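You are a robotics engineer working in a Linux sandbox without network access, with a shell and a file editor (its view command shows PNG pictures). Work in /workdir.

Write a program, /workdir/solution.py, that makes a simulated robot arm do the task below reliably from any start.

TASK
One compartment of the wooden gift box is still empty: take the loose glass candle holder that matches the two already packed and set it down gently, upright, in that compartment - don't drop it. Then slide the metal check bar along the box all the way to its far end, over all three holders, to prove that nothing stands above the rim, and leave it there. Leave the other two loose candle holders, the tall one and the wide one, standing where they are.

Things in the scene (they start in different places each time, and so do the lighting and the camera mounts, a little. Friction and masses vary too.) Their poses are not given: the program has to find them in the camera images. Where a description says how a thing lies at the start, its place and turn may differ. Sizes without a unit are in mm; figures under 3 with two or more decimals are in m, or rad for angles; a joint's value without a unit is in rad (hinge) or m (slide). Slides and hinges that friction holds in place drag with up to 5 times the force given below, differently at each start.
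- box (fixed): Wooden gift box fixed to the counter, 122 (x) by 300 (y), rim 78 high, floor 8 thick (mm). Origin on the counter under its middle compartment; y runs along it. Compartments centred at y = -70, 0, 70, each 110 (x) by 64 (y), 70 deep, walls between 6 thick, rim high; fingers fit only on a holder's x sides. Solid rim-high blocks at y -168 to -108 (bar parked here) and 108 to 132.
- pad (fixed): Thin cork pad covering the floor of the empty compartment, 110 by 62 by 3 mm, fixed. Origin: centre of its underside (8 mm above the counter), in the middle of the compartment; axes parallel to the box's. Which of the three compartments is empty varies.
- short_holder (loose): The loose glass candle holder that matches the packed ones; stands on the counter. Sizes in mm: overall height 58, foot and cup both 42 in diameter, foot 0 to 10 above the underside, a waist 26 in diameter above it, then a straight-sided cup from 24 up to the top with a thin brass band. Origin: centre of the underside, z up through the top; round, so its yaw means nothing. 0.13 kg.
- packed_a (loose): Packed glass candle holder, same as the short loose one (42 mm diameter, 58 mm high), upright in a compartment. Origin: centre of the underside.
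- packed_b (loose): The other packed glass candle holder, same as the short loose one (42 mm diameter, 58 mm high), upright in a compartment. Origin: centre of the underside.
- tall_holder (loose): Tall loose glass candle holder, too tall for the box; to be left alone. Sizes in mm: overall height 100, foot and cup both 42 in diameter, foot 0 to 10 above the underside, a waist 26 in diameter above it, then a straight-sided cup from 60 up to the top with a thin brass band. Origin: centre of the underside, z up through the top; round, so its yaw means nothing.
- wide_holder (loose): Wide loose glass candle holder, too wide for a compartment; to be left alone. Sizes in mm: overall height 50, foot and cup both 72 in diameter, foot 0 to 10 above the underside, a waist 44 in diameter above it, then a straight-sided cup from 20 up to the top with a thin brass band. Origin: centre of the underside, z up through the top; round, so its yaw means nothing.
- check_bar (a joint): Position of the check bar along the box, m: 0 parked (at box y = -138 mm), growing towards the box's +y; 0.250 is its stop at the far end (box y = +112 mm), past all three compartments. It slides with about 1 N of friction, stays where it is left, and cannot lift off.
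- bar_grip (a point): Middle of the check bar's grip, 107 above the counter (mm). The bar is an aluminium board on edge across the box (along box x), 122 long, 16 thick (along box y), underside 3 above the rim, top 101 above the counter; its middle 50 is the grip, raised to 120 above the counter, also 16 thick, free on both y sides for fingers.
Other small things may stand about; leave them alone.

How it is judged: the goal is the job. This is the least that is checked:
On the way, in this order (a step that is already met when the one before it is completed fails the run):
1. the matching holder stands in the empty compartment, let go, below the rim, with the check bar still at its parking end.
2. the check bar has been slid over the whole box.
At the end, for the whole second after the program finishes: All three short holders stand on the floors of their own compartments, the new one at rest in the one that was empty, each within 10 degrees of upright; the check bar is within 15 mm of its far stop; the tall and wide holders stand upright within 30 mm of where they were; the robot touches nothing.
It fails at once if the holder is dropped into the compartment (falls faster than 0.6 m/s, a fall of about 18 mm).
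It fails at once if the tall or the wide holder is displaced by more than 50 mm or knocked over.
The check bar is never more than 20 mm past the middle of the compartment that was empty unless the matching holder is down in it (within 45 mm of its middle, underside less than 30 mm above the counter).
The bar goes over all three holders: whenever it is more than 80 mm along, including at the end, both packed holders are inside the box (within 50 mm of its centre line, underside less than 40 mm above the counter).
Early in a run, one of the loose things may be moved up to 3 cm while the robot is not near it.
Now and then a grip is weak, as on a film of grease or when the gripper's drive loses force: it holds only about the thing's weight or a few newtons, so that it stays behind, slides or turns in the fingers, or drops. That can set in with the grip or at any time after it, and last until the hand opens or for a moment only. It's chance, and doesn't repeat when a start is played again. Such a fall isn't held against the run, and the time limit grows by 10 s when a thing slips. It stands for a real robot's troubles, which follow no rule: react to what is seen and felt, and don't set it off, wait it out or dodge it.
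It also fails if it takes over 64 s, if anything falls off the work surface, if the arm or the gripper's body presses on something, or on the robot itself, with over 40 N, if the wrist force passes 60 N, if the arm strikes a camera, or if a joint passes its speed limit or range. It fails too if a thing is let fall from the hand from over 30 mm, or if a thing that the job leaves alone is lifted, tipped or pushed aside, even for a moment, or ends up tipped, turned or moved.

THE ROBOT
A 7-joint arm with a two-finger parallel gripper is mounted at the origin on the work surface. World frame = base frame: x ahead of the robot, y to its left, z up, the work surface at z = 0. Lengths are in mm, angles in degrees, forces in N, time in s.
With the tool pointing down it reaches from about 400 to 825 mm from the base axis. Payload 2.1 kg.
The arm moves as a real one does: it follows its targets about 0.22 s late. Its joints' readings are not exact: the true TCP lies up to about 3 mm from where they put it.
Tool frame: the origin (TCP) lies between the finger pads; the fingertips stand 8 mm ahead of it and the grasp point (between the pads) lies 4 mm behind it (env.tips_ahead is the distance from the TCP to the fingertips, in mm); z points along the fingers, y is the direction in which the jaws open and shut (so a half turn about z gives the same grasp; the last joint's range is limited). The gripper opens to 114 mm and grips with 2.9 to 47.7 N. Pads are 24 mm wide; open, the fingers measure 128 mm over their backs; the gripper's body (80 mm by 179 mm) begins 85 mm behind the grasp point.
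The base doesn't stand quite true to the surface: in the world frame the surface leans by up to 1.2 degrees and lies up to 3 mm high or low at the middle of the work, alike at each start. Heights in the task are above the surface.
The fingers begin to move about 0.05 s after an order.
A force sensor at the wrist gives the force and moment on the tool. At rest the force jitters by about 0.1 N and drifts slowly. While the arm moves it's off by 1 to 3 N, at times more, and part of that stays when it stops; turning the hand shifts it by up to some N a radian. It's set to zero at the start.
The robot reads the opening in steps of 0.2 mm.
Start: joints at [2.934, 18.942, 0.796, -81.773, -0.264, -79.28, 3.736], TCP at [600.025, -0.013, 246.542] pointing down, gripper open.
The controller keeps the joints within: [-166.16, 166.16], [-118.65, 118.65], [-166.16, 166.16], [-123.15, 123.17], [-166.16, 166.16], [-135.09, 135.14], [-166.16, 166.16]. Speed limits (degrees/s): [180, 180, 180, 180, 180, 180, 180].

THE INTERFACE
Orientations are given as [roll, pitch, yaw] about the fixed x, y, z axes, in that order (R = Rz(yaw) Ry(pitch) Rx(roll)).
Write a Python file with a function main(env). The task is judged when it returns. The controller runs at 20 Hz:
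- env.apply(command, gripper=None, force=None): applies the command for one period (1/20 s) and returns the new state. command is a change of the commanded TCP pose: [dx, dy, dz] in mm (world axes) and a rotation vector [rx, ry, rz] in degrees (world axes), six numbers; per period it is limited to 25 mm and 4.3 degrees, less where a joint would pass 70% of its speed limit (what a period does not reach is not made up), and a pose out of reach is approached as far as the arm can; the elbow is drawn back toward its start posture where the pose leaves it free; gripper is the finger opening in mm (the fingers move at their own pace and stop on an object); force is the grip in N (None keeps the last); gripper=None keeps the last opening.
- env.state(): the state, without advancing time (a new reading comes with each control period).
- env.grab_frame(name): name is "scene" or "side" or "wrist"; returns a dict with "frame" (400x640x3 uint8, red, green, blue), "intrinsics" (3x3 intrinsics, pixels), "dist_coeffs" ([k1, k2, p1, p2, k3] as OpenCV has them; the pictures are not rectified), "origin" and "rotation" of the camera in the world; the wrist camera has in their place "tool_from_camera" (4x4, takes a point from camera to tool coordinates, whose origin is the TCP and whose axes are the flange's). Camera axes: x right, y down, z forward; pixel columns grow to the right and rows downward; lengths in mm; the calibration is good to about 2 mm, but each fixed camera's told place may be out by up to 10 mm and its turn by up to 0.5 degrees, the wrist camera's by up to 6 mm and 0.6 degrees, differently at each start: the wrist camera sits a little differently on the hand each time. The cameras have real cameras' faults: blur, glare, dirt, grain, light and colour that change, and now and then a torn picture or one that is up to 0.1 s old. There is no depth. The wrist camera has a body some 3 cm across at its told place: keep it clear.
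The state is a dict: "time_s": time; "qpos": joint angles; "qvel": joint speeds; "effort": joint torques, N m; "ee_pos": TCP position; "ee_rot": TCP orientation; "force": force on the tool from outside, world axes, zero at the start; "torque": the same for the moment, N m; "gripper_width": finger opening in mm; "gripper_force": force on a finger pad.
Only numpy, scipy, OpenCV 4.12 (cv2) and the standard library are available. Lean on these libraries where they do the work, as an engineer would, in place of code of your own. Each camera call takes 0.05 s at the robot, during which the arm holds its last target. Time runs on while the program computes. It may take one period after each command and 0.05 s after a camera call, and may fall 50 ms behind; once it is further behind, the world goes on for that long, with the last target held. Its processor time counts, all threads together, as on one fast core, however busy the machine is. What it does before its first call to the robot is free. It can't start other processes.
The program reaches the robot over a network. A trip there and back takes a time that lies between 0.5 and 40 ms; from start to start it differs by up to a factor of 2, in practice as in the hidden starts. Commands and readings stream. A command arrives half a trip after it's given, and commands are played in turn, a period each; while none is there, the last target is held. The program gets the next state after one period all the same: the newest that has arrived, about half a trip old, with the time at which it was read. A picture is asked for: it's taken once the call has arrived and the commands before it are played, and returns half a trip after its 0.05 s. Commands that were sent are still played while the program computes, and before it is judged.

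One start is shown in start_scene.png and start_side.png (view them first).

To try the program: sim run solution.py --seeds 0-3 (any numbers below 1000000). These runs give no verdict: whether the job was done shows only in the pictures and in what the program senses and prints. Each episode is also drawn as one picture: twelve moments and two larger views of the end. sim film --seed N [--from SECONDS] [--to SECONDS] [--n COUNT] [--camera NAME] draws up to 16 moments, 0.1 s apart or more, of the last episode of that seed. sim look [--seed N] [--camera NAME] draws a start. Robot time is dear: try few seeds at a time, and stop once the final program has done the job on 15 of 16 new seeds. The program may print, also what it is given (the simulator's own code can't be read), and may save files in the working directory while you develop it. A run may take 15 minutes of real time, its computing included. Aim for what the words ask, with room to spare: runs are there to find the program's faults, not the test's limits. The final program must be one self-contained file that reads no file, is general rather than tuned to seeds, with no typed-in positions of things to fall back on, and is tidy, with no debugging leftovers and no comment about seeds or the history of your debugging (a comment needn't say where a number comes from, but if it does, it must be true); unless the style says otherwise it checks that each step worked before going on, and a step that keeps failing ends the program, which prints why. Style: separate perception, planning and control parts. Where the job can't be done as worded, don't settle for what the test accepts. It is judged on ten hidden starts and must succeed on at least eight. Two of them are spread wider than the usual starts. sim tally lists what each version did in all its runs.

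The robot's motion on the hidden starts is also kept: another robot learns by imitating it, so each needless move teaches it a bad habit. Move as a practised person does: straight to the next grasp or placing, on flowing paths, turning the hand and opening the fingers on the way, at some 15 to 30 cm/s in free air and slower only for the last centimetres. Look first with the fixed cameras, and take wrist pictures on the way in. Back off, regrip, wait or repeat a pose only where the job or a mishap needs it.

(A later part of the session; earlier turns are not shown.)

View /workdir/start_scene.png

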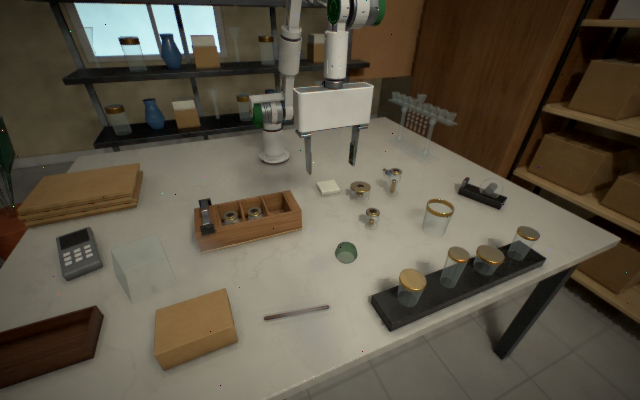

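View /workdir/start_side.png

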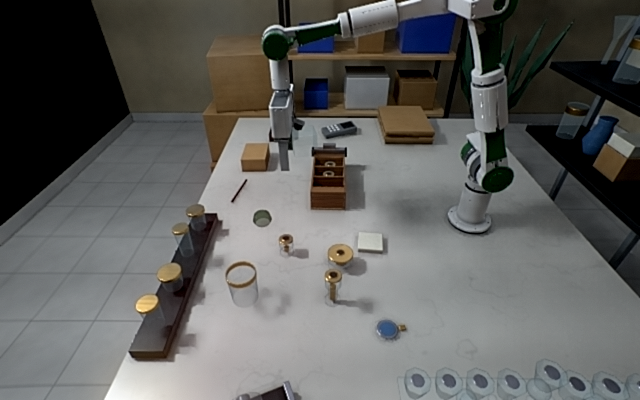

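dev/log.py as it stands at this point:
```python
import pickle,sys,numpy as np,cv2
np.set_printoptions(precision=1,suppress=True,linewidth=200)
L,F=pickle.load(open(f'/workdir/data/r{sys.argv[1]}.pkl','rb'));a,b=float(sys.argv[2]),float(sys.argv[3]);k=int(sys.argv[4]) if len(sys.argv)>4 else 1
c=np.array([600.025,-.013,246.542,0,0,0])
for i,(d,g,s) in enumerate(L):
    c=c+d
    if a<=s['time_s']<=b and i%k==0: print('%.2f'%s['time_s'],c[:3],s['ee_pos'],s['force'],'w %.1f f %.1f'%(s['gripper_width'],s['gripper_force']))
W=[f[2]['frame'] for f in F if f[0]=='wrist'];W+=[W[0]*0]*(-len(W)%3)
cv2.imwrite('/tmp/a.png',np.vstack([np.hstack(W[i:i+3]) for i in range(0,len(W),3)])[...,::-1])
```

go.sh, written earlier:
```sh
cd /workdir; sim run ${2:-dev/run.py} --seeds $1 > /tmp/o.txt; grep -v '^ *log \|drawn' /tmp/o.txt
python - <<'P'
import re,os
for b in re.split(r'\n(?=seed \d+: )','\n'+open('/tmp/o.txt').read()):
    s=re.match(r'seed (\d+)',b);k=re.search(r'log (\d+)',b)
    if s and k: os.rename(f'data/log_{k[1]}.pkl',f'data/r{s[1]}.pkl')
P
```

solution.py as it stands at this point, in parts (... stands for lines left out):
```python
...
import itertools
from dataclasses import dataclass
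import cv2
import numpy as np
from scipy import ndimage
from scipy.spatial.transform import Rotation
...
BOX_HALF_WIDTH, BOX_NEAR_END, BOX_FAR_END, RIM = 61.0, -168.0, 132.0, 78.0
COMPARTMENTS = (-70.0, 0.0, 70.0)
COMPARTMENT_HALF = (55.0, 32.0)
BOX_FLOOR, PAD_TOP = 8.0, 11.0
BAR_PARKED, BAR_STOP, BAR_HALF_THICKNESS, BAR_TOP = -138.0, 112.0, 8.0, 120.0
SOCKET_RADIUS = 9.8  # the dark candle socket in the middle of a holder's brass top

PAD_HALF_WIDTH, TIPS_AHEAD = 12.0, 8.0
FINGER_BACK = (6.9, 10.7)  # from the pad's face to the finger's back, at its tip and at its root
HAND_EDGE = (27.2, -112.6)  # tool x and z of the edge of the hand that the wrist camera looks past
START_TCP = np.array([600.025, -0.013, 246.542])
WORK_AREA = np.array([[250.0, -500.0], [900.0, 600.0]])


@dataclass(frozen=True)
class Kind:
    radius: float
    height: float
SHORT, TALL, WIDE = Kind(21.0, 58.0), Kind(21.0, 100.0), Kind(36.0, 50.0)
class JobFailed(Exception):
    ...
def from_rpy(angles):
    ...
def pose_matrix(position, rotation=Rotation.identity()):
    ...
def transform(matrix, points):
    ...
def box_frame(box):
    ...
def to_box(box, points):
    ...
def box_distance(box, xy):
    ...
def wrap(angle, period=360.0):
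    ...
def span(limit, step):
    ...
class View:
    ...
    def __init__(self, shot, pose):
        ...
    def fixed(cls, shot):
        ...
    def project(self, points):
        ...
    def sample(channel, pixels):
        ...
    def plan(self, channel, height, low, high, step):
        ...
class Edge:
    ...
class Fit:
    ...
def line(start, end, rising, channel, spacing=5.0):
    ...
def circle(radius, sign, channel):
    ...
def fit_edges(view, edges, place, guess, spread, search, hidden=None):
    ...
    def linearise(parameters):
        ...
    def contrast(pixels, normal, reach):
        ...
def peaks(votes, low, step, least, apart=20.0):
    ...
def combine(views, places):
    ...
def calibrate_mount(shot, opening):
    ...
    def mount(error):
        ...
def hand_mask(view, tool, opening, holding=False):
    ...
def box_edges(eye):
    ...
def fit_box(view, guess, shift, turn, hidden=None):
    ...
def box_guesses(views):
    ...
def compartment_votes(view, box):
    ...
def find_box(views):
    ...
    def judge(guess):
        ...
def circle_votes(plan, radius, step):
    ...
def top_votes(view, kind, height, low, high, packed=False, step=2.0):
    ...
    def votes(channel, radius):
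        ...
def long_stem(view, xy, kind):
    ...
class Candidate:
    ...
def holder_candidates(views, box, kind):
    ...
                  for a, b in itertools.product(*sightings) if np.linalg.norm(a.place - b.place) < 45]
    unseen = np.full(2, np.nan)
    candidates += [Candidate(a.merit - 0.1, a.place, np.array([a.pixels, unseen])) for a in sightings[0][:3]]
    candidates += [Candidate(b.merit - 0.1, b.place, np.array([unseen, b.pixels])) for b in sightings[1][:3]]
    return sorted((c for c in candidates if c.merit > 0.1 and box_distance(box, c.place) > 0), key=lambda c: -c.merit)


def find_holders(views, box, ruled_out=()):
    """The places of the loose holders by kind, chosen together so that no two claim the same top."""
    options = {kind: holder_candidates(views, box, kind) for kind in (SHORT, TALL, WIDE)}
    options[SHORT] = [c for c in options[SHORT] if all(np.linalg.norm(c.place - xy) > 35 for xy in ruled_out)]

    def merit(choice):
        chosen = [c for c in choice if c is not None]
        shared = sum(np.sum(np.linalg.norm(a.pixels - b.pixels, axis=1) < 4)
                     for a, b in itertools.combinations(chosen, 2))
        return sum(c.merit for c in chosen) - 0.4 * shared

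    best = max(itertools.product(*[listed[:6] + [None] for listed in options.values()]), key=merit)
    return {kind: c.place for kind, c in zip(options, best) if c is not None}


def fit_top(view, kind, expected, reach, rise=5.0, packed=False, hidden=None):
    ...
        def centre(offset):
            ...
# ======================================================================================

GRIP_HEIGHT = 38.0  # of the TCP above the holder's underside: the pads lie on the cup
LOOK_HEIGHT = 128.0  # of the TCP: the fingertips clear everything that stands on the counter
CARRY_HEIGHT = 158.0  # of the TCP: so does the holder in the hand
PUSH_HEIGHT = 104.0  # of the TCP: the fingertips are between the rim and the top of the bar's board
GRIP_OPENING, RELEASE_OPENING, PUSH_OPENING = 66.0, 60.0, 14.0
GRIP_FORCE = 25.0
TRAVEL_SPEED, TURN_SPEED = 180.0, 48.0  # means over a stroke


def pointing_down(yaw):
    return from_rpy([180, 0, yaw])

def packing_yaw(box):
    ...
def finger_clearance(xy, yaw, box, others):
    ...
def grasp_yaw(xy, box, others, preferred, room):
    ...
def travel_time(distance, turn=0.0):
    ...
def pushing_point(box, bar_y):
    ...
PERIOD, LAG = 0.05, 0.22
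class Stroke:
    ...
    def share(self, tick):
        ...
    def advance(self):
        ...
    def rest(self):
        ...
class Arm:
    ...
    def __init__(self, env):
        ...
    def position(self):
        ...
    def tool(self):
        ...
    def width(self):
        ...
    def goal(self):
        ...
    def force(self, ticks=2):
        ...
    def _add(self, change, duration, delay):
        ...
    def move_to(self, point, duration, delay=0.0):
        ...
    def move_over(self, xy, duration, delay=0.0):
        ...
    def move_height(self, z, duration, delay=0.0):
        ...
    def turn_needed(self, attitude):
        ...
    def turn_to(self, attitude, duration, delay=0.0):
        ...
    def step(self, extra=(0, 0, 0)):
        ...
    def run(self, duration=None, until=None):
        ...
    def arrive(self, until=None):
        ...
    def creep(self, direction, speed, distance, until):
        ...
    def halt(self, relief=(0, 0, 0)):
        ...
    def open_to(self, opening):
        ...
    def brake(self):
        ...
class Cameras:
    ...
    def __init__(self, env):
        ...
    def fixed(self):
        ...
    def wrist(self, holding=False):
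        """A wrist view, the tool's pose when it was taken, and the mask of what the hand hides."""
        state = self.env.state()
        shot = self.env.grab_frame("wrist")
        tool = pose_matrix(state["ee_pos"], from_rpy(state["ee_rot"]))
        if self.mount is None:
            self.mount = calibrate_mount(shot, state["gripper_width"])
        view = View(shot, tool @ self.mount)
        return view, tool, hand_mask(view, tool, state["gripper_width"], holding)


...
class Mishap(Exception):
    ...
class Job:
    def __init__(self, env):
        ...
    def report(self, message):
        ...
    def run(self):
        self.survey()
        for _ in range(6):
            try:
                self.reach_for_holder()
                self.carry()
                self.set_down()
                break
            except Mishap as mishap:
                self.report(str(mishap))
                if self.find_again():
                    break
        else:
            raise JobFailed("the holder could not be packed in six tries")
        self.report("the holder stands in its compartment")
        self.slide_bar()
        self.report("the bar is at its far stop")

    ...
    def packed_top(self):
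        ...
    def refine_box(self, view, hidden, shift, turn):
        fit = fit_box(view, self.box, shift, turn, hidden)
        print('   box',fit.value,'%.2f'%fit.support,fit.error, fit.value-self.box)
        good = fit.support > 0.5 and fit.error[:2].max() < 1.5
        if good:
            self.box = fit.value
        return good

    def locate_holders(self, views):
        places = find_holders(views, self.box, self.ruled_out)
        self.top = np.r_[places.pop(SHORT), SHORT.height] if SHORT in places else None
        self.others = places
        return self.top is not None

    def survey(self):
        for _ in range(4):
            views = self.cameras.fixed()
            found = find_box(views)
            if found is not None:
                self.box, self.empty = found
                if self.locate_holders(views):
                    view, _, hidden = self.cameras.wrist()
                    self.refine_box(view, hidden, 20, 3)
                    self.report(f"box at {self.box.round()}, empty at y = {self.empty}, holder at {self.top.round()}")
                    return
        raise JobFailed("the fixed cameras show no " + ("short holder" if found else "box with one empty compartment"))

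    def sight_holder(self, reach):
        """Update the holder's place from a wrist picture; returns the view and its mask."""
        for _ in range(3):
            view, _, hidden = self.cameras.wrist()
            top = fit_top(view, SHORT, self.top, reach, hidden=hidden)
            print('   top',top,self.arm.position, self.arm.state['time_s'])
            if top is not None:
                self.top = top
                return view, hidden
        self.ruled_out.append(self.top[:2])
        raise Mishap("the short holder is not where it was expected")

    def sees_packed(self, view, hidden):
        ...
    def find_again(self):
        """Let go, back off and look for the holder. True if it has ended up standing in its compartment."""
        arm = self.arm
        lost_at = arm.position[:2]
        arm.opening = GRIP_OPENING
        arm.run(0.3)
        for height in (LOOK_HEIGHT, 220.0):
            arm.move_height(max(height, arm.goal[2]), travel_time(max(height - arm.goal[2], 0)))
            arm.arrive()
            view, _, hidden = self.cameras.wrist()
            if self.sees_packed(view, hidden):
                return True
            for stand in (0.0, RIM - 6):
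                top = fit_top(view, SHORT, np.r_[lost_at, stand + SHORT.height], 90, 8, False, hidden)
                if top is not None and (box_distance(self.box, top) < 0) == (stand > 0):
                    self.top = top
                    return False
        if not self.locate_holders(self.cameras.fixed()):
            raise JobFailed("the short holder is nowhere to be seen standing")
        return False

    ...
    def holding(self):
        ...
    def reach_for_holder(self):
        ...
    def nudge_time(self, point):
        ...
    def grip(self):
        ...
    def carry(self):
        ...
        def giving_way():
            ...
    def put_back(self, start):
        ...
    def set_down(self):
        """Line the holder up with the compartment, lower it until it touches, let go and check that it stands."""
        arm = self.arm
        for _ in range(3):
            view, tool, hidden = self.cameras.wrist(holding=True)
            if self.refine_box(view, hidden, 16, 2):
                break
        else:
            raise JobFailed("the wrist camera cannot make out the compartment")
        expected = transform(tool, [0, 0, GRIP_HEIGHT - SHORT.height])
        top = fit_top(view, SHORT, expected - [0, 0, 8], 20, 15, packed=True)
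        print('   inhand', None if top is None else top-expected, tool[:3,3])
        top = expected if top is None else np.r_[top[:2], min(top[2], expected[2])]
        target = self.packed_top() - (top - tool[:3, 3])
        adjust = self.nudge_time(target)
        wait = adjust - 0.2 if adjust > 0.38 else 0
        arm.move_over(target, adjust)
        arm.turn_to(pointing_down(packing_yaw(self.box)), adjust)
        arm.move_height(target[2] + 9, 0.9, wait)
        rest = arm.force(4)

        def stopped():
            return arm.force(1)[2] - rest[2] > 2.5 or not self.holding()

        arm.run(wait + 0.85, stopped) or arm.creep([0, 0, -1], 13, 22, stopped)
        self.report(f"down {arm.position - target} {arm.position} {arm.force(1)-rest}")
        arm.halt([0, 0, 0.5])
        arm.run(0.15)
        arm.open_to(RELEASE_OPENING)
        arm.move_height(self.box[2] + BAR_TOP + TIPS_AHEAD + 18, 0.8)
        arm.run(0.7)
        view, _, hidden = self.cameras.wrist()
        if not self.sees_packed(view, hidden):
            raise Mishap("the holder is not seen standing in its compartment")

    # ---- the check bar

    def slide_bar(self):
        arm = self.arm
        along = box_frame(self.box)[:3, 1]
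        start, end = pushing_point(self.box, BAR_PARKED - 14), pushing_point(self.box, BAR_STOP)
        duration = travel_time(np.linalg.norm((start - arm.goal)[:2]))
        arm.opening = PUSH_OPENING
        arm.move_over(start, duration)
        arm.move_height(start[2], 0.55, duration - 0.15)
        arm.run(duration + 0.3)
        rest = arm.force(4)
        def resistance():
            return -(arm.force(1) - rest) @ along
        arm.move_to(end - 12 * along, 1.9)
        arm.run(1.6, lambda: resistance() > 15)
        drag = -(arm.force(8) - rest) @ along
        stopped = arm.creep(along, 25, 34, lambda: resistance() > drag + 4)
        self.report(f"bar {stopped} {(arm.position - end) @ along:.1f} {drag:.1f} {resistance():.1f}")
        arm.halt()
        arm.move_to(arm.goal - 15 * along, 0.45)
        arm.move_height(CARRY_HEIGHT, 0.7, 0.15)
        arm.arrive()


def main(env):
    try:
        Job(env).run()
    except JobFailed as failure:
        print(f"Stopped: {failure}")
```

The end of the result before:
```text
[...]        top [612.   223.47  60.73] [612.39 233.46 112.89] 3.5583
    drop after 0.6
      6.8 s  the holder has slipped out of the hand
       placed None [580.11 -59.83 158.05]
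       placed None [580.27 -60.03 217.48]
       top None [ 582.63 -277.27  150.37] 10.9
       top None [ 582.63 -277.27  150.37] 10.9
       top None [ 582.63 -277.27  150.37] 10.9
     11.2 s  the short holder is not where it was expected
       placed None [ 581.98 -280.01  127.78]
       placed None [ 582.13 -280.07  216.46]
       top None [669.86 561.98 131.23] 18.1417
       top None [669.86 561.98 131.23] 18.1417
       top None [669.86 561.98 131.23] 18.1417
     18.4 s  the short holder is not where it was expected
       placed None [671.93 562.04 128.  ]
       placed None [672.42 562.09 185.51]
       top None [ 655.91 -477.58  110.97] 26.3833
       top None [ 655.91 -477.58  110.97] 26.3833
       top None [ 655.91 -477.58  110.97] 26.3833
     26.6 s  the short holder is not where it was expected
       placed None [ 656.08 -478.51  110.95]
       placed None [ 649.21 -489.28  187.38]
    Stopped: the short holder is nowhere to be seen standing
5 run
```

```bash
cd /workdir; cat > dev/t6.py <<'E'
import pickle,sys,numpy as np,cv2
rows=[]
for s in sys.argv[1:]:
    L,F=pickle.load(open(f'/workdir/data/r{s}.pkl','rb'))
    i=[k for k,f in enumerate(F) if f[0]=='scene'][1]
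    z=lambda f,x,y:cv2.resize(f[2]['frame'][y:y+160,x:x+256],(640,400),interpolation=cv2.INTER_CUBIC)
    rows.append(np.hstack([F[i-1][2]['frame'],z(F[i],170,150),z(F[i+1],190,140)]))
    pickle.dump((L,F),open(f'/workdir/data/drop{s}.pkl','wb'))
cv2.imwrite('/tmp/a.png',np.vstack(rows)[...,::-1])
E
python dev/t6.py 8 10 13 9; python dev/log.py 11 11.3 13.3 2 | cut -c1-100;  python dev/t6.py 8 10 13 9
```

View /tmp/a.png

```text
11.34 [589.3 -50.  103.8] [578.5 -99.2 102.1] [ 0.5 -5.1 -3.1] w 14.0 f 2.7
11.44 [591.4 -40.  103.8] [582.1 -82.2 102. ] [ 0.9 -5.5 -4.1] w 14.0 f 2.7
11.54 [593.3 -30.9 103.8] [584.8 -67.9 102.2] [ 2.  -5.3 -4.6] w 14.0 f 2.6
11.64 [594.5 -24.9 103.8] [586.8 -56.3 103. ] [ 2.2 -5.5 -4.2] w 14.0 f 2.6
11.74 [595.2 -21.5 103.8] [588.7 -46.7 103.2] [ 2.7 -5.3 -4.8] w 14.0 f 2.5
11.84 [595.7 -19.  103.8] [590.1 -39.6 103.3] [ 1.9 -5.4 -4. ] w 14.0 f 2.5
11.94 [596.3 -16.6 103.8] [591.1 -34.8 103.3] [ 1.8 -4.8 -4.2] w 14.0 f 2.4
12.04 [596.8 -14.1 103.8] [591.8 -31.5 103.3] [ 1.5 -4.7 -4.2] w 14.0 f 2.4
12.14 [597.3 -11.7 103.8] [592.4 -28.8 103.3] [ 1.8 -5.  -3.8] w 14.0 f 2.4
12.24 [597.8  -9.2 103.8] [592.9 -26.2 103.3] [ 1.6 -5.1 -4.3] w 14.0 f 2.4
12.34 [598.3  -6.8 103.8] [593.4 -23.8 103.2] [ 1.4 -5.3 -4.4] w 14.0 f 2.4
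12.44 [598.8  -4.3 103.8] [593.9 -21.3 103.2] [ 1.7 -4.8 -4.3] w 14.0 f 2.4
12.54 [599.3  -1.9 103.8] [594.4 -18.9 103.2] [ 1.3 -5.2 -3.9] w 14.0 f 2.4
12.64 [599.8   0.5 103.8] [594.9 -16.5 103.2] [ 1.3 -5.1 -4.2] w 14.0 f 2.4
12.74 [600.3   3.  103.8] [595.4 -14.1 103.2] [ 1.6 -4.8 -4.6] w 14.0 f 2.8
12.84 [598.   -5.2 103.5] [595.4 -14.1 103.2] [ 0.8 -8.3 -4.1] w 14.0 f 4.1
12.94 [594.8 -17.4 103.2] [595.4 -14.1 103.2] [ 0.7 -8.4 -4.2] w 14.0 f 4.1
13.04 [593.6 -22.8 105.2] [595.5 -14.1 103.1] [ 0.7 -3.1 -1.6] w 14.0 f 1.5
13.14 [592.7 -27.3 112.3] [595.6 -14.1 103. ] [ 0.6 -1.  -1. ] w 14.0 f 0.6
13.24 [592.4 -28.8 123.9] [594.7 -14.  104.7] [ 0.6  0.5 -0.2] w 14.0 f 0.3
```

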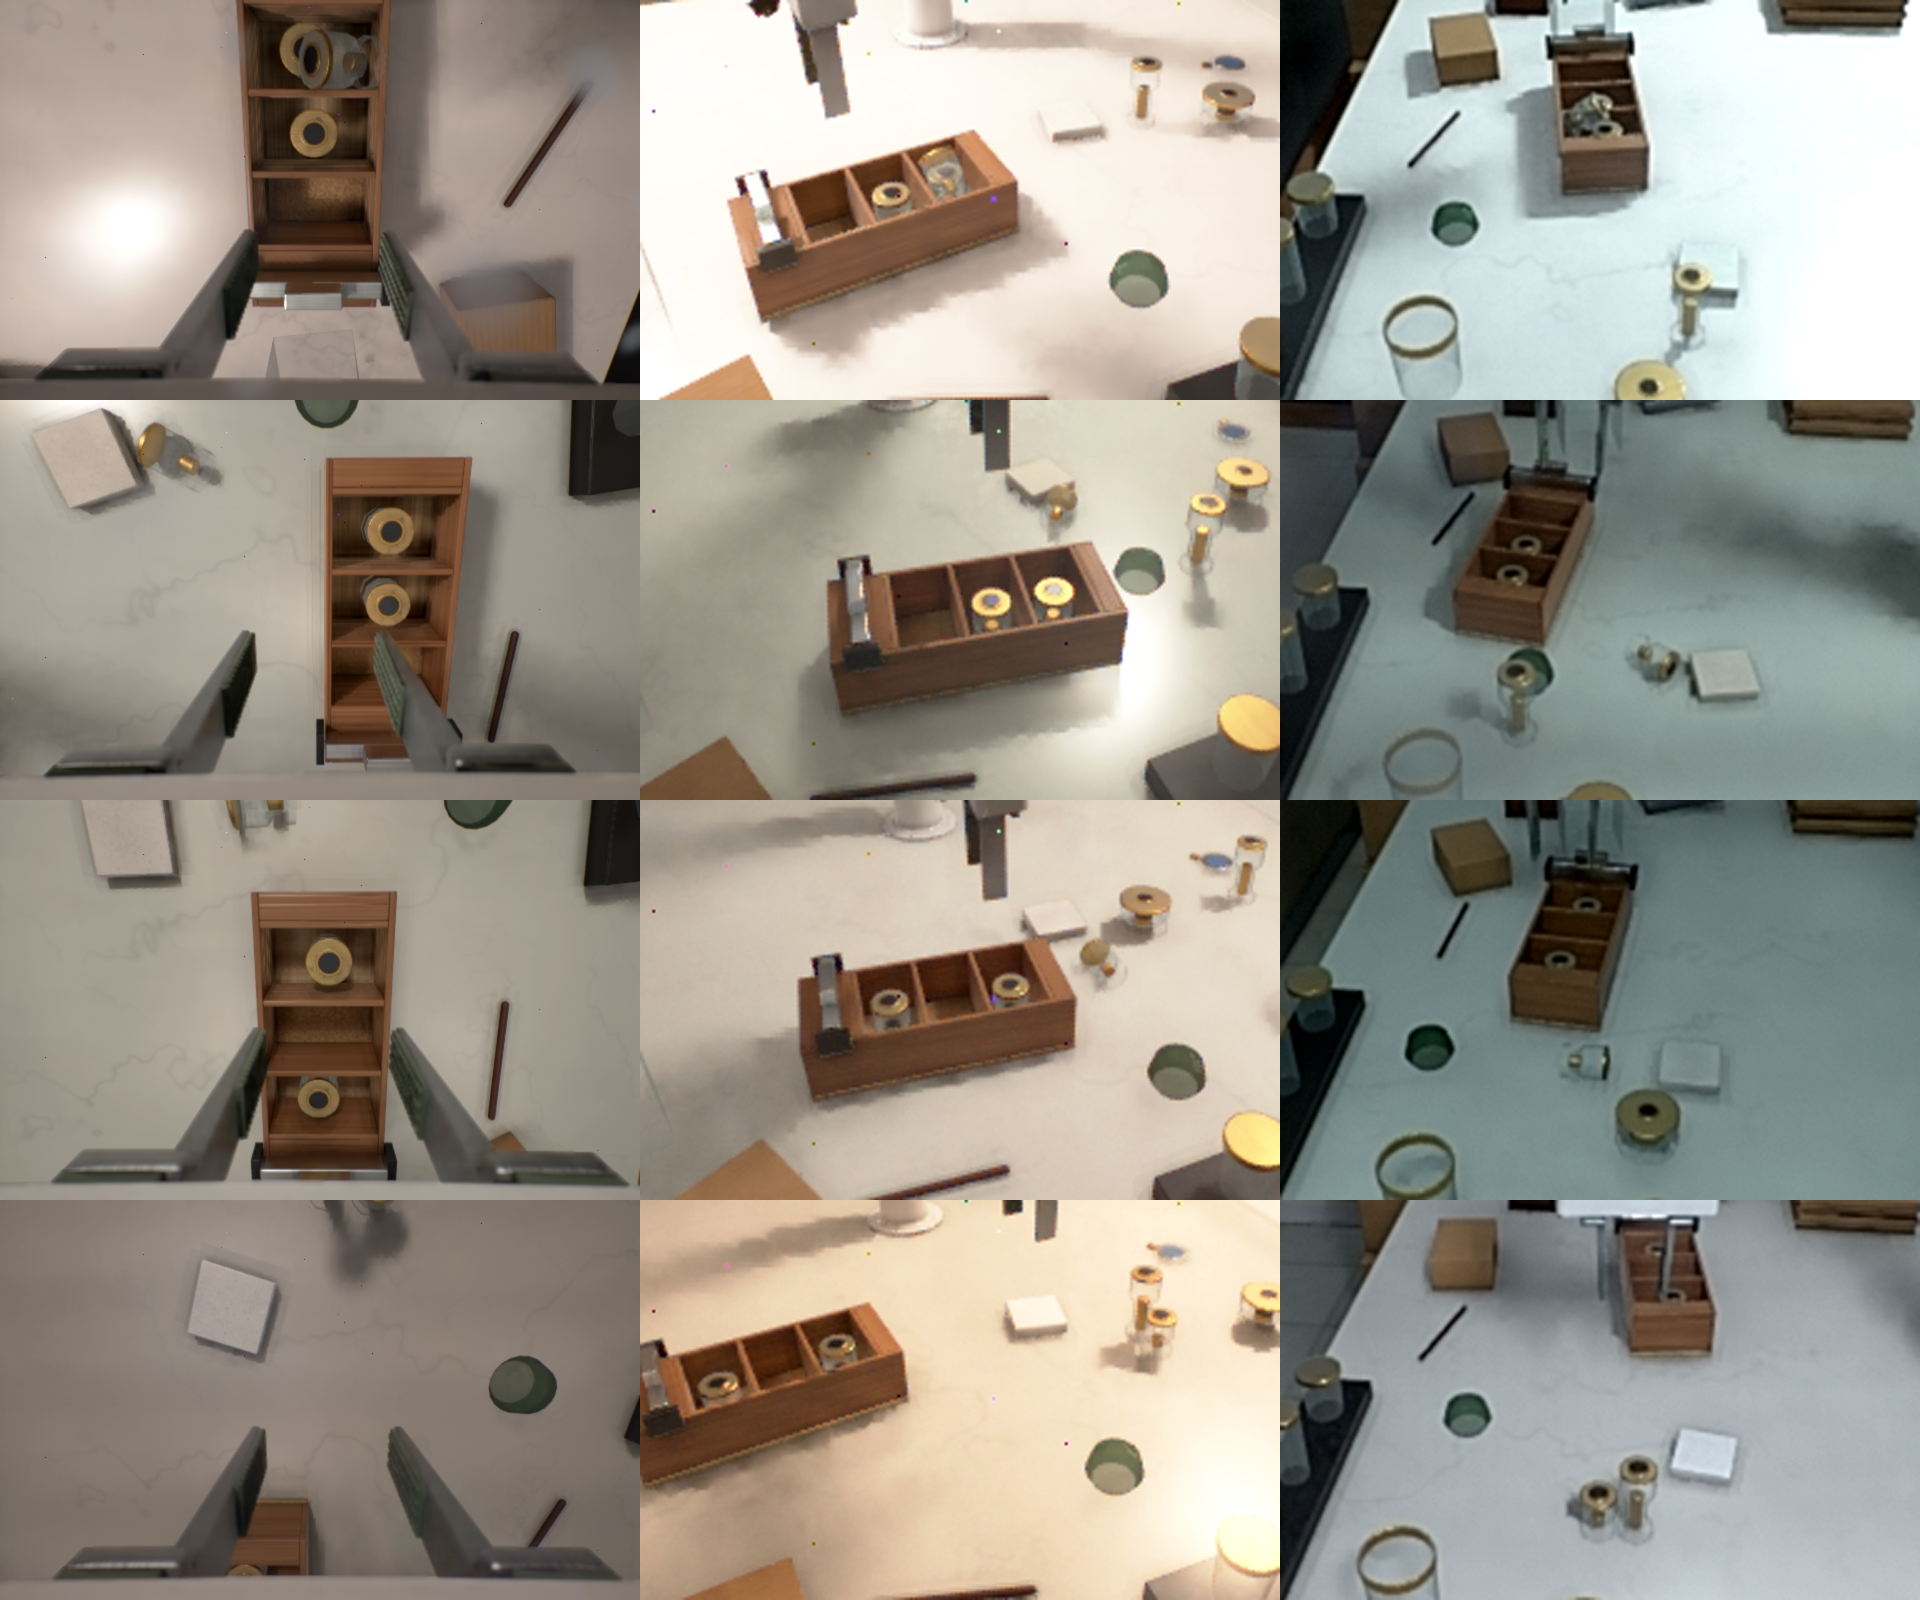

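```bash
cd /workdir; python dev/log.py 11 6.4 11.4 2 | cut -c1-100
```

```text
6.56 [590.6 -36.8 143.1] [590.4 -35.7 149.4] [0.5 0.3 0.2] w 43.4 f 0.0
6.66 [591.1 -38.2 137.7] [591.5 -36.5 147.9] [0.2 0.5 0.1] w 33.6 f 0.0
6.76 [591.5 -36.5 148.4] [592.7 -37.1 145.5] [0.8 0.6 0. ] w 20.5 f 0.0
6.86 [591.5 -36.5 148.4] [591.6 -37.1 144.7] [0.6 0.3 0.4] w 7.2 f 0.0
6.96 [591.5 -36.5 148.4] [590.5 -36.6 144.6] [1.  0.2 0.3] w 8.2 f 0.0
7.06 [591.5 -36.5 148.4] [589.9 -36.5 144.7] [0.4 0.4 0.2] w 20.4 f 0.0
7.16 [591.5 -36.5 148.4] [590.4 -36.5 145.4] [0.2 0.3 0.2] w 33.7 f 0.0
7.26 [591.5 -36.5 148.4] [590.9 -36.5 146.4] [0.6 0.3 0.2] w 47.1 f 0.0
7.36 [591.5 -36.5 148.3] [591.1 -36.5 147.3] [0.6 0.4 0. ] w 57.9 f 0.0
7.46 [591.5 -36.5 148.2] [591.3 -36.5 147.8] [ 0.5 -0.1  0.1] w 59.8 f 0.0
7.56 [591.5 -36.5 147.8] [591.4 -36.5 148. ] [0.5 0.1 0.4] w 60.0 f 0.0
7.66 [591.5 -36.5 147.3] [591.4 -36.5 148.1] [0.4 0.  0.3] w 60.0 f 0.0
7.76 [591.5 -36.5 146.8] [591.5 -36.5 148.1] [0.6 0.  0.3] w 60.0 f 0.0
7.86 [591.5 -36.5 146.3] [591.8 -36.5 148.1] [ 0.8  0.1 -0. ] w 60.0 f 0.0
7.96 [591.5 -36.5 146. ] [592.3 -36.5 148.1] [ 0.5  0.2 -0.1] w 60.0 f 0.0
8.14 [591.4 -36.9 145.8] [593.  -36.5 148.1] [0.9 0.1 0. ] w 60.0 f 0.0
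8.24 [590.6 -40.8 145.8] [592.6 -36.5 147.6] [ 0.5 -0.1  0.1] w 55.4 f 0.0
8.34 [588.7 -49.7 145.8] [592.  -37.2 147. ] [ 0.6 -0.   0.1] w 43.3 f 0.0
8.44 [585.8 -64.2 145.8] [591.2 -39.1 146.3] [ 0.3 -0.   0. ] w 29.9 f 0.0
8.54 [581.7 -83.9 145.8] [589.6 -45.4 145.2] [ 0.5  0.1 -0.5] w 17.4 f 0.0
8.64 [ 576.8 -107.9  145.8] [586.9 -59.2 145. ] [0.8 0.6 0.6] w 14.4 f 0.0
8.74 [ 571.2 -134.9  145.8] [583.3 -77.9 145.2] [0.3 0.8 0. ] w 14.0 f 0.0
8.84 [ 565.4 -163.1  145.8] [ 579.  -100.2  145.3] [-0.1 -0.   1.1] w 14.0 f 0.0
8.94 [ 559.7 -191.   145.8] [ 573.5 -125.4  145.5] [-0.  -0.3  0.4] w 14.0 f 0.0
9.04 [ 554.4 -216.6  145.8] [ 566.4 -152.3  145.8] [-0.5 -0.5  0.5] w 14.0 f 0.0
9.14 [ 549.9 -238.6  145.8] [ 559.9 -179.6  145.9] [ 0.6 -0.5  0.1] w 14.0 f 0.0
9.24 [ 546.4 -255.8  145.8] [ 554.1 -207.1  146. ] [ 0.2 -1.4  0.3] w 14.0 f 0.0
9.34 [ 544.  -267.5  145.8] [ 549.6 -229.6  146.1] [ 0.5  1.  -0.3] w 14.0 f 0.0
9.44 [ 542.7 -273.8  145.2] [ 545.6 -248.1  146.1] [0.3 0.2 0.6] w 14.0 f 0.0
9.54 [ 542.3 -275.5  139.5] [ 543.3 -261.5  146.1] [ 0.5 -0.2 -0.5] w 14.0 f 0.0
9.64 [ 542.3 -275.5  128.1] [ 541.8 -270.   144.8] [0.8 0.2 0.3] w 14.0 f 0.0
9.74 [ 542.3 -275.5  115.3] [ 541.7 -274.2  140.6] [0.1 0.5 0.3] w 14.0 f 0.0
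9.84 [ 542.3 -275.5  106.4] [ 544.1 -275.9  132.3] [ 0.2 -0.2  0.6] w 14.0 f 0.0
9.94 [ 542.5 -274.5  103.8] [ 543.7 -275.4  121. ] [0.2 0.1 0.7] w 14.0 f 0.0
10.04 [ 543.3 -271.   103.8] [ 543.1 -274.9  111.9] [0.4 0.5 0.1] w 14.0 f 0.0
10.14 [ 544.7 -264.3  103.8] [ 543.  -273.9  107.1] [0.9 0.3 0.3] w 14.0 f 0.0
10.24 [ 546.7 -254.3  103.8] [ 543.  -272.1  105. ] [ 0.9 -0.2  0.4] w 14.0 f 0.0
10.34 [ 549.5 -241.1  103.8] [ 543.8 -266.7  102.6] [ 0.5 -0.2 -0.3] w 14.0 f 0.0
10.44 [ 552.9 -224.8  103.8] [ 545.6 -257.4  101.7] [0.3 0.4 0.5] w 14.0 f 0.0
10.54 [ 556.8 -206.   103.8] [ 546.7 -251.9  102.4] [ 3.2 -3.7 -4.4] w 14.0 f 2.2
10.64 [ 561.1 -185.3  103.8] [ 548.5 -240.6  103. ] [ 1.4 -5.7 -3.6] w 14.0 f 2.7
10.74 [ 565.7 -163.3  103.8] [ 552.4 -222.7  102.9] [ 1.5 -5.9 -4.9] w 14.0 f 2.8
10.84 [ 570.3 -141.   103.8] [ 556.5 -203.4  102.8] [ 0.8 -5.8 -5.2] w 14.0 f 2.8
10.94 [ 574.9 -119.1  103.8] [ 560.9 -182.5  102.6] [ 1.4 -6.  -5.3] w 14.0 f 2.8
11.04 [579.2 -98.3 103.8] [ 565.5 -160.8  102.5] [ 0.9 -5.2 -3.4] w 14.0 f 2.8
11.14 [583.1 -79.5 103.8] [ 570.  -139.3  102.4] [ 0.3 -5.2 -5.2] w 14.0 f 2.8
11.24 [586.5 -63.3 103.8] [ 574.4 -118.5  102.2] [ 0.1 -6.  -4.6] w 14.0 f 2.8
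11.34 [589.3 -50.  103.8] [578.5 -99.2 102.1] [ 0.5 -5.1 -3.1] w 14.0 f 2.7
```

```bash
cd /workdir; python - <<'E'
s=open('solution.py').read()
def rep(a,b):
    global s
    assert s.count(a)==1,a
    s=s.replace(a,b)
rep('''        state = self.env.state()
        shot = self.env.grab_frame("wrist")
        tool = pose_matrix(state["ee_pos"], from_rpy(state["ee_rot"]))
        if self.mount is None:
            self.mount = calibrate_mount(shot, state["gripper_width"])
        view = View(shot, tool @ self.mount)
        return view, tool, hand_mask(view, tool, state["gripper_width"], holding)
''','''        before = self.env.state()
        shot = self.env.grab_frame("wrist")
        after = self.env.state()
        shares = [0.7, 0.3]  # the picture is taken early in the call
        tool = pose_matrix(np.average([before["ee_pos"], after["ee_pos"]], axis=0, weights=shares),
                           from_rpy([before["ee_rot"], after["ee_rot"]]).mean(shares))
        if self.mount is None:
            self.mount = calibrate_mount(shot, before["gripper_width"])
        view = View(shot, tool @ self.mount)
        return view, tool, hand_mask(view, tool, before["gripper_width"], holding)
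''')
rep('GRIP_FORCE = 25.0','GRIP_FORCE = 20.0')
rep('''def find_holders(views, box, ruled_out=()):
    """The places of the loose holders by kind, chosen together so that no two claim the same top."""
''','''def find_holders(views, box, ruled_out, least):
    """The places of the loose holders by kind, chosen together so that no two claim the same top.

    The short one needs at least the given merit and is not looked for at the places ruled out.
    """
''')
rep('''    options[SHORT] = [c for c in options[SHORT] if all(np.linalg.norm(c.place - xy) > 35 for xy in ruled_out)]
''','''    options[SHORT] = [c for c in options[SHORT] if c.merit > least and REACH[0] < np.linalg.norm(c.place) < REACH[1]
                      and all(np.linalg.norm(c.place - xy) > 35 for xy in ruled_out)]
''')
rep('WORK_AREA = np','REACH = (330.0, 840.0)  # from the base axis, with the tool pointing down\nWORK_AREA = np')
rep('''    def locate_holders(self, views):
        places = find_holders(views, self.box, self.ruled_out)
''','''    def locate_holders(self, views, least):
        places = find_holders(views, self.box, self.ruled_out, least)
''')
rep('if self.locate_holders(views):','if self.locate_holders(views, 0.25):')
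rep('self.locate_holders(self.cameras.fixed())','self.locate_holders(self.cameras.fixed(), 0.6)')
rep('''        if self.refine_box''' if 0 else '''        for _ in range(3):
            view, tool, hidden = self.cameras.wrist(holding=True)''','''        for _ in range(3):
            view, tool, hidden = self.cameras.wrist(holding=True)''')
a=s.index('    def slide_bar');b=s.index('def main')
s=s[:a]+'''    def slide_bar(self):
        """Reach over the bar and push it, with the sides of the fingers, until its stop is felt."""
        arm = self.arm
        along = box_frame(self.box)[:3, 1]
        start, end = pushing_point(self.box, BAR_PARKED - 14), pushing_point(self.box, BAR_STOP)
        duration = travel_time(np.linalg.norm((start - arm.goal)[:2]))
        arm.opening = PUSH_OPENING
        arm.move_over(start, duration)
        arm.move_height(start[2], 0.55, duration - 0.15)
        arm.run(duration)
        rest = arm.force(4)

        def resistance(ticks=1):
            return (rest - arm.force(ticks)) @ along

        def to_go():
            return (end - arm.position) @ along

        def obstructed():
            return resistance() > 14 or arm.force(1)[2] - rest[2] > 10

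        arm.move_to(end - 10 * along, 1.8, 0.3)
        stopped = arm.run(1.85, obstructed)
        if not stopped:
            drag = resistance(8)
            stopped = arm.creep(along, 30, 60, lambda: resistance(2) > drag + 4 or to_go() < -12) and to_go() >= -12
        remaining = to_go()
        self.report(f"bar {stopped} {remaining:.1f} {drag:.1f} {resistance():.1f}")
        arm.halt()
        arm.move_to(arm.goal - 15 * along, 0.4)
        arm.move_height(CARRY_HEIGHT, 0.7, 0.2)
        arm.arrive()
        return stopped and remaining < 7


'''+s[b:]
rep('''        self.slide_bar()
        self.report''','''        if not any(self.slide_bar() for _ in range(2)):
            raise JobFailed("the check bar does not come to rest against its far stop")
        self.report''')
open('solution.py','w').write(s)
E
bash dev/go.sh 14 | tee /tmp/p.txt; grep -q Traceback /tmp/p.txt || bash dev/go.sh 15-29 | grep -v "other K\|stands in\|far stop"
```

```text
seed 14: ran (16.5 s, 0.68 s of it while the program computed)
  peaks (forces smoothed over 0.04 s; joint_speed as a share of its limit): {'wrist_N': 10.3, 'joint_speed': 0.31}
  printed:
       box [575.83 -17.12  -0.42   9.14] 0.93 [0.25 0.27 0.67 0.14] [-1.84  1.06 -0.42 -0.32]
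      0.9 s  box at [576. -17.  -0.   9.], empty at y = -70.0, holder at [537. 280.  58.]
       top [538.11 282.38  58.59] [537.24 280.79 142.55] 3.125
       other Kind(radius=21.0, height=100.0) [619.42 221.19] None
       other Kind(radius=36.0, height=50.0) [492.94 372.86] [492.25 371.45  51.37]
       top [538.19 282.41  59.54] [538.47 280.1  113.24] 3.6667
       box [574.96 -18.94  -0.65   9.03] 0.81 [0.18 0.23 0.54 0.18] [-0.88 -1.82 -0.23 -0.12]
       inhand [-0.37  0.67 -1.65] [586.47 -84.29 153.39]
      9.4 s  down [0.09 0.06 2.34] [586.43 -88.69  52.34] [0.07 0.55 3.05]
       placed [-0.16 -0.66 78.55] [587.33 -88.81 108.67]
     10.6 s  the holder stands in its compartment
     14.0 s  bar True -1.1 3.0 7.8
     15.2 s  the bar is at its far stop
1 run
seed 15: ran (15.81 s, 0.73 s of it while the program computed)
  peaks (forces smoothed over 0.04 s; joint_speed as a share of its limit): {'wrist_N': 12.08, 'joint_speed': 0.32}
  printed:
       box [520.62  -6.98  -0.34 -11.47] 0.84 [0.37 0.22 0.68 0.18] [ 4.3  -1.81 -0.34  0.02]
      1.0 s  box at [521.  -7.  -0. -11.], empty at y = 0.0, holder at [606. 188.  58.]
       top [604.95 191.46  56.32] [606.54 188.44 150.23] 2.7833
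       top [605.64 188.52  59.28] [606.46 185.68 112.96] 3.325
       box [522.4   -9.07  -0.97 -11.31] 0.86 [0.23 0.19 0.51 0.17] [ 1.78 -2.09 -0.63  0.17]
       inhand [0.09 1.98 0.02] [522.12  -3.77 153.25]
      8.3 s  down [ 0.18 -0.12  3.35] [522.46 -11.17  51.38] [-1.43  0.55  6.7 ]
       placed [ 0.01 -0.44 70.9 ] [523.1  -11.21 107.97]
     13.3 s  bar True -2.2 4.2 10.0
seed 16: ran (17.62 s, 0.69 s of it while the program computed)
  peaks (forces smoothed over 0.04 s; joint_speed as a share of its limit): {'wrist_N': 11.7, 'joint_speed': 0.21}
  printed:
       box [605.77 -91.67   0.13  -3.6 ] 0.99 [0.19 0.18 0.58 0.13] [ 1.26 -2.98  0.13 -0.01]
      0.9 s  box at [606. -92.   0.  -4.], empty at y = 70.0, holder at [560. 377.  58.]
       top [546.38 359.21  57.69] [558.77 374.56 139.36] 3.1667
       top [544.36 358.21  54.03] [551.29 365.09 109.44] 3.85
       box [605.33 -93.49   0.41  -3.54] 0.53 [0.59 0.31 0.68 0.32] [-0.44 -1.82  0.28  0.06]
       inhand [-0.12  2.02  2.7 ] [610.51 -19.94 153.25]
      9.9 s  down [ 0.03 -0.01 -2.32] [609.87 -25.65  47.09] [-0.18  0.57  3.94]
       placed [-0.06  1.49 72.67] [610.85 -25.7  109.92]
     15.1 s  bar True -2.4 2.2 7.6
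seed 17: ran (16.95 s, 0.72 s of it while the program computed)
  peaks (forces smoothed over 0.04 s; joint_speed as a share of its limit): {'wrist_N': 10.26, 'joint_speed': 0.33}
  printed:
       box [ 522.8  -144.12    0.42   -3.31] 0.79 [0.38 0.25 0.68 0.2 ] [6.85 0.64 0.42 0.64]
      1.0 s  box at [ 523. -144.    0.   -3.], empty at y = 70.0, holder at [641. 208.  58.]
       top [642.35 211.01  54.67] [640.7  208.73 146.98] 2.925
       top [641.36 208.03  55.77] [642.14 207.82 112.38] 3.4667
       box [ 521.41 -145.17   -0.15   -3.32] 0.91 [0.45 0.19 0.53 0.25] [-1.38 -1.05 -0.57 -0.  ]
       inhand [-0.6   0.87 -0.66] [527.84 -71.45 153.58]
      9.2 s  down [ 0.11  0.01 -1.07] [526.15 -76.14  48.44] [-0.14  0.4   4.21]
       placed [ 0.36  1.69 69.05] [526.97 -76.33 107.11]
     14.5 s  bar True -1.2 1.3 6.6
seed 18: ran (17.8 s, 0.72 s of it while the program computed)
  peaks (forces smoothed over 0.04 s; joint_speed as a share of its limit): {'wrist_N': 14.88, 'joint_speed': 0.24}
  printed:
       box [ 479.76 -142.18   -0.02  -10.83] 0.83 [0.43 0.27 0.8  0.19] [-0.19 -6.57 -0.02 -0.19]
      0.9 s  box at [ 480. -142.   -0.  -11.], empty at y = 70.0, holder at [512. 290.  58.]
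       top [512.1  311.44  57.9 ] [511.65 289.45 144.83] 2.8917
       top [512.54 318.93  53.4 ] [513.06 302.7  111.91] 3.525
       box [ 481.76 -146.1    -0.35  -10.47] 0.89 [0.47 0.21 0.54 0.25] [ 2.   -3.92 -0.33  0.36]
       inhand [-2.21 -8.17  2.13] [492.86 -71.72 154.32]
     10.0 s  down [ 0.04  0.08 -1.66] [496.73 -69.02  46.98] [0.11 0.52 3.76]
       placed [ 0.01  1.2  69.17] [497.31 -69.94 107.9 ]
     15.3 s  bar True -3.5 4.8 9.8
seed 19: ran (16.72 s, 0.55 s of it while the program computed)
  peaks (forces smoothed over 0.04 s; joint_speed as a share of its limit): {'wrist_N': 14.57, 'joint_speed': 0.27}
  printed:
       box [ 413.3  -195.08    0.08  -11.21] 0.80 [0.61 0.46 0.92 0.27] [-8.1   1.13  0.08 -1.11]
      0.8 s  box at [ 413. -195.    0.  -11.], empty at y = 70.0, holder at [580. 223.  58.]
       top [575.69 222.09  58.67] [579.83 221.26 152.28] 2.45
       top [575.37 224.6   55.1 ] [578.3  219.81 113.72] 2.9917
       box [ 414.47 -196.68   -0.01  -11.2 ] 0.93 [0.43 0.21 0.53 0.24] [ 1.17 -1.6  -0.09  0.01]
       inhand [-0.89 -1.4   0.96] [ 427.96 -124.13  154.78]
      9.0 s  down [ 0.07  0.07 -0.41] [ 429.05 -126.54   48.58] [-0.36  0.85  5.37]
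       placed [ 0.27  1.5  70.75] [ 429.52 -126.4   107.26]
     14.2 s  bar True -0.9 4.6 10.3
seed 20: ran (16.02 s, 0.69 s of it while the program computed)
  peaks (forces smoothed over 0.04 s; joint_speed as a share of its limit): {'wrist_N': 11.98, 'joint_speed': 0.38}
  printed:
       box [ 463.09 -110.99   -0.52    0.8 ] 0.87 [0.39 0.23 0.5  0.18] [-10.39   5.07  -0.52   0.31]
      0.9 s  box at [ 463. -111.   -1.    1.], empty at y = -70.0, holder at [555.  99.  58.]
       top [549.1  100.42  59.88] [556.05  98.86 145.22] 2.9917
       top [549.42 100.9   61.24] [552.62  98.01 113.7 ] 3.5333
       box [ 464.45 -111.72   -0.37    0.99] 0.85 [0.17 0.22 0.53 0.17] [ 1.36 -0.73  0.15  0.19]
       inhand [-0.18  0.31 -2.95] [ 465.13 -178.16  154.47]
      8.9 s  down [0.1  0.15 2.3 ] [ 465.97 -181.88   53.88] [-0.52  0.83  4.6 ]
       placed [ 0.18 -0.19 74.91] [ 466.57 -182.85  109.3 ]
     13.5 s  bar True -1.5 3.7 8.9
seed 21: ran (16.5 s, 0.72 s of it while the program computed)
  peaks (forces smoothed over 0.04 s; joint_speed as a share of its limit): {'wrist_N': 9.91, 'joint_speed': 0.35}
  printed:
       box [ 433.6  -215.86   -0.1   -10.17] 0.80 [0.53 0.48 0.88 0.28] [13.65 -2.99 -0.1   0.04]
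      1.0 s  box at [ 434. -216.   -0.  -10.], empty at y = -70.0, holder at [477. 142.  58.]
       top [488.59 137.88  54.81] [477.62 141.86 148.09] 2.7667
       top [488.76 135.77  56.31] [483.31 139.94 111.32] 3.3083
       box [ 434.02 -213.65    0.58   -9.99] 0.96 [0.17 0.19 0.51 0.17] [0.41 2.22 0.68 0.18]
       inhand [-0.11  1.02  1.77] [ 421.1  -282.78  153.19]
      9.4 s  down [0.06 0.06 0.17] [ 422.05 -283.54   49.74] [0.05 0.89 3.98]
       placed [ 0.3   0.99 70.92] [ 422.38 -283.71  109.61]
     14.0 s  bar True -1.2 1.7 6.8
seed 22: ran (17.36 s, 0.73 s of it while the program computed)
  peaks (forces smoothed over 0.04 s; joint_speed as a share of its limit): {'wrist_N': 11.25, 'joint_speed': 0.3}
  printed:
       box [ 494.48 -126.63   -1.59    4.54] 0.71 [0.36 0.24 0.54 0.21] [ 5.51 -1.97 -1.59  0.12]
      1.0 s  box at [ 494. -127.   -2.    5.], empty at y = 0.0, holder at [566. 295.  58.]
       top [571.35 294.14  55.35] [565.75 294.9  144.19] 3.0833
       top [571.51 294.98  52.34] [569.95 292.95 112.36] 3.625
       box [ 493.3  -128.71   -1.62    4.58] 0.75 [0.24 0.22 0.6  0.19] [-1.18 -2.08 -0.03  0.04]
       inhand [-1.42  0.    0.3 ] [ 494.53 -124.73  153.5 ]
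      9.9 s  down [ 0.03  0.11 -1.63] [ 494.76 -128.6    45.75] [0.46 0.57 4.18]
       placed [ 0.12  2.33 69.03] [ 494.96 -129.3   105.21]
     14.9 s  bar True -2.2 2.1 8.4
seed 23: ran (17.09 s, 0.72 s of it while the program computed)
  peaks (forces smoothed over 0.04 s; joint_speed as a share of its limit): {'wrist_N': 12.38, 'joint_speed': 0.19}
  printed:
       box [495.75 -44.93  -0.36 -10.17] 0.85 [0.38 0.23 0.62 0.18] [ 6.09 -4.12 -0.36 -0.15]
      0.9 s  box at [496. -45.  -0. -10.], empty at y = 70.0, holder at [438. 350.  58.]
       top [451.4  330.27  59.27] [439.13 348.76 138.58] 3.25
       top [451.82 328.98  61.68] [447.79 336.53 111.08] 3.925
       box [497.76 -45.85  -0.1   -9.53] 0.64 [0.46 0.23 0.71 0.28] [ 2.01 -0.92  0.26  0.64]
       inhand [-0.75 -0.61 -3.62] [507.74  26.3  153.82]
      9.4 s  down [0.07 0.2  1.75] [510.19  24.    54.27] [-0.48  0.27  5.58]
       placed [ 0.44 -0.93 75.06] [510.74  23.52 112.39]
     14.6 s  bar True -1.9 4.2 9.2
seed 24: ran (17.17 s, 0.84 s of it while the program computed)
  peaks (forces smoothed over 0.04 s; joint_speed as a share of its limit): {'wrist_N': 12.24, 'joint_speed': 0.41}
  printed:
       box [ 558.49 -192.89   -0.47    0.56] 0.77 [0.31 0.31 0.64 0.17] [-1.52 -0.75 -0.47 -0.33]
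      1.1 s  box at [ 558. -193.   -0.    1.], empty at y = 0.0, holder at [495. 266.  58.]
       top [482.3  243.74  59.21] [495.43 264.36 145.03] 2.9917
       top [482.46 244.03  58.54] [487.37 251.44 112.95] 3.6833
       box [ 555.61 -195.92   -2.37    0.72] 0.90 [0.25 0.18 0.52 0.17] [-2.88 -3.03 -1.9   0.15]
       inhand [-0.64 -0.83 -2.6 ] [ 557.61 -190.58  153.82]
      9.7 s  down [0.11 0.04 2.99] [ 556.39 -195.06   52.22] [0.34 0.33 2.67]
       placed [ 0.05  0.57 69.98] [ 556.99 -195.26  107.63]
     14.7 s  bar True -2.6 2.4 7.9
seed 25: ran (17.8 s, 0.72 s of it while the program computed)
  peaks (forces smoothed over 0.04 s; joint_speed as a share of its limit): {'wrist_N': 12.14, 'joint_speed': 0.34}
  printed:
       box [544.99 -74.9   -0.61  -3.06] 0.98 [0.29 0.24 0.68 0.16] [ 5.54  2.22 -0.61  0.28]
      0.9 s  box at [545. -75.  -1.  -3.], empty at y = -70.0, holder at [677. 211.  58.]
       top [680.72 210.41  57.02] [675.2  209.19 145.13] 2.925
       top [681.18 211.29  54.36] [680.1  209.88 113.37] 3.4667
      5.0 s  the grip is weak; gripping anew
       box [542.66 -75.64  -0.44  -3.1 ] 0.88 [0.17 0.21 0.53 0.17] [-2.33 -0.75  0.18 -0.04]
       inhand [-0.73  0.03  0.38] [ 542.14 -142.33  153.78]
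     10.7 s  down [ 0.11  0.01 -0.58] [ 539.74 -145.55   47.98] [-1.03  0.71  5.61]
       placed [ 0.1   1.58 69.15] [ 540.75 -146.02  106.97]
     15.3 s  bar True -0.4 2.1 7.3
seed 26: ran (18.28 s, 0.73 s of it while the program computed)
  peaks (forces smoothed over 0.04 s; joint_speed as a share of its limit): {'wrist_N': 9.87, 'joint_speed': 0.19}
  printed:
       box [ 644.44 -120.25   -0.17    5.35] 0.89 [0.18 0.2  0.56 0.13] [-2.11 -4.32 -0.17  0.28]
      1.0 s  box at [ 644. -120.   -0.    5.], empty at y = 70.0, holder at [525. 455.  58.]
       top [523.59 452.45  57.45] [524.49 452.74 136.52] 3.5667
       top [523.81 452.86  57.74] [526.58 453.3  113.17] 4.1
       box [ 644.65 -122.18   -0.44    5.16] 0.80 [0.44 0.22 0.6  0.25] [ 0.21 -1.93 -0.27 -0.19]
       inhand [ 0.31 -3.18 -1.71] [637.15 -48.8  152.98]
     10.6 s  down [ 0.06 -0.01  1.07] [638.09 -49.29  51.34] [0.18 0.34 2.84]
       placed [-0.34  0.51 70.05] [638.99 -49.36 109.78]
     15.8 s  bar True -1.4 3.5 8.1
seed 27: ran (17.21 s, 0.72 s of it while the program computed)
  peaks (forces smoothed over 0.04 s; joint_speed as a share of its limit): {'wrist_N': 9.32, 'joint_speed': 0.4}
  printed:
       box [531.27 -45.85  -0.83  -4.2 ] 0.95 [0.29 0.23 0.61 0.16] [ 6.39 -7.41 -0.83 -0.67]
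      0.9 s  box at [531. -46.  -1.  -4.], empty at y = 70.0, holder at [472. 341.  58.]
       top [489.31 309.87  54.77] [472.12 338.71 139.41] 3.15
       top [488.56 307.3   55.09] [485.73 316.76 109.5 ] 3.9833
       box [531.52 -44.41  -0.34  -4.04] 0.80 [0.46 0.21 0.61 0.26] [0.26 1.44 0.49 0.16]
       inhand [-0.45  0.1   0.82] [535.81  27.88 154.94]
      9.6 s  down [ 0.06 -0.02 -0.86] [537.    25.31  47.8 ] [0.31 0.43 5.45]
       placed [ 0.52  1.01 69.66] [537.85  25.66 109.66]
     14.7 s  bar True -0.3 2.2 7.5
seed 28: ran (22.67 s, 0.99 s of it while the program computed)
  peaks (forces smoothed over 0.04 s; joint_speed as a share of its limit): {'wrist_N': 10.76, 'joint_speed': 0.3}
  printed:
       box [ 539.9  -138.05    0.46  -11.76] 0.65 [0.32 0.34 0.74 0.18] [ 4.46 -9.38  0.46 -0.2 ]
      0.9 s  box at [ 540. -138.    0.  -12.], empty at y = -70.0, holder at [370. 244.  58.]
       top None [371.81 242.53 142.59] 3.0167
       top None [371.81 242.53 142.59] 3.0167
       top None [371.81 242.53 142.59] 3.0167
      3.3 s  the short holder is not where it was expected
       placed None [369.08 243.24 127.2 ]
       placed None [370.93 243.25 216.57]
       top [542.09 303.29  60.1 ] [534.8  313.62 151.49] 7.2917
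       top [542.03 303.85  61.64] [541.32 311.01 115.57] 7.8417
      9.4 s  the grip is weak; gripping anew
       box [ 537.82 -137.12    0.9   -11.64] 0.88 [0.18 0.2  0.53 0.18] [-2.08  0.93  0.44  0.12]
       inhand [-1.07 -1.84 -4.61] [ 525.39 -204.33  153.38]
     15.5 s  down [ 0.04 -0.01  1.7 ] [ 524.82 -203.83   56.21] [0.08 0.69 3.29]
       placed [ 0.31 -0.65 77.49] [ 525.56 -204.11  111.23]
     20.2 s  bar True -0.5 2.3 7.6
seed 29: ran (17.56 s, 0.73 s of it while the program computed)
  peaks (forces smoothed over 0.04 s; joint_speed as a share of its limit): {'wrist_N': 12.02, 'joint_speed': 0.22}
  printed:
       box [ 577.32 -135.74    0.1    -5.51] 0.85 [0.24 0.25 0.62 0.14] [ 3.85 -0.13  0.1   0.38]
      0.9 s  box at [ 577. -136.    0.   -6.], empty at y = 70.0, holder at [528. 349.  58.]
       top [529.8  350.12  59.07] [526.62 347.81 141.36] 3.1333
       top [529.75 352.28  55.77] [530.76 349.03 114.05] 3.675
       box [ 575.41 -135.37   -0.21   -5.35] 0.88 [0.43 0.2  0.55 0.24] [-1.92  0.37 -0.3   0.16]
       inhand [-0.53 -1.6   1.11] [583.56 -64.45 153.49]
      9.8 s  down [0.05 0.07 0.16] [582.53 -64.01  48.95] [0.35 1.08 4.74]
       placed [-0.17  0.99 69.08] [583.43 -64.09 107.58]
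     15.1 s  bar True 0.1 3.6 8.7
15 run
```

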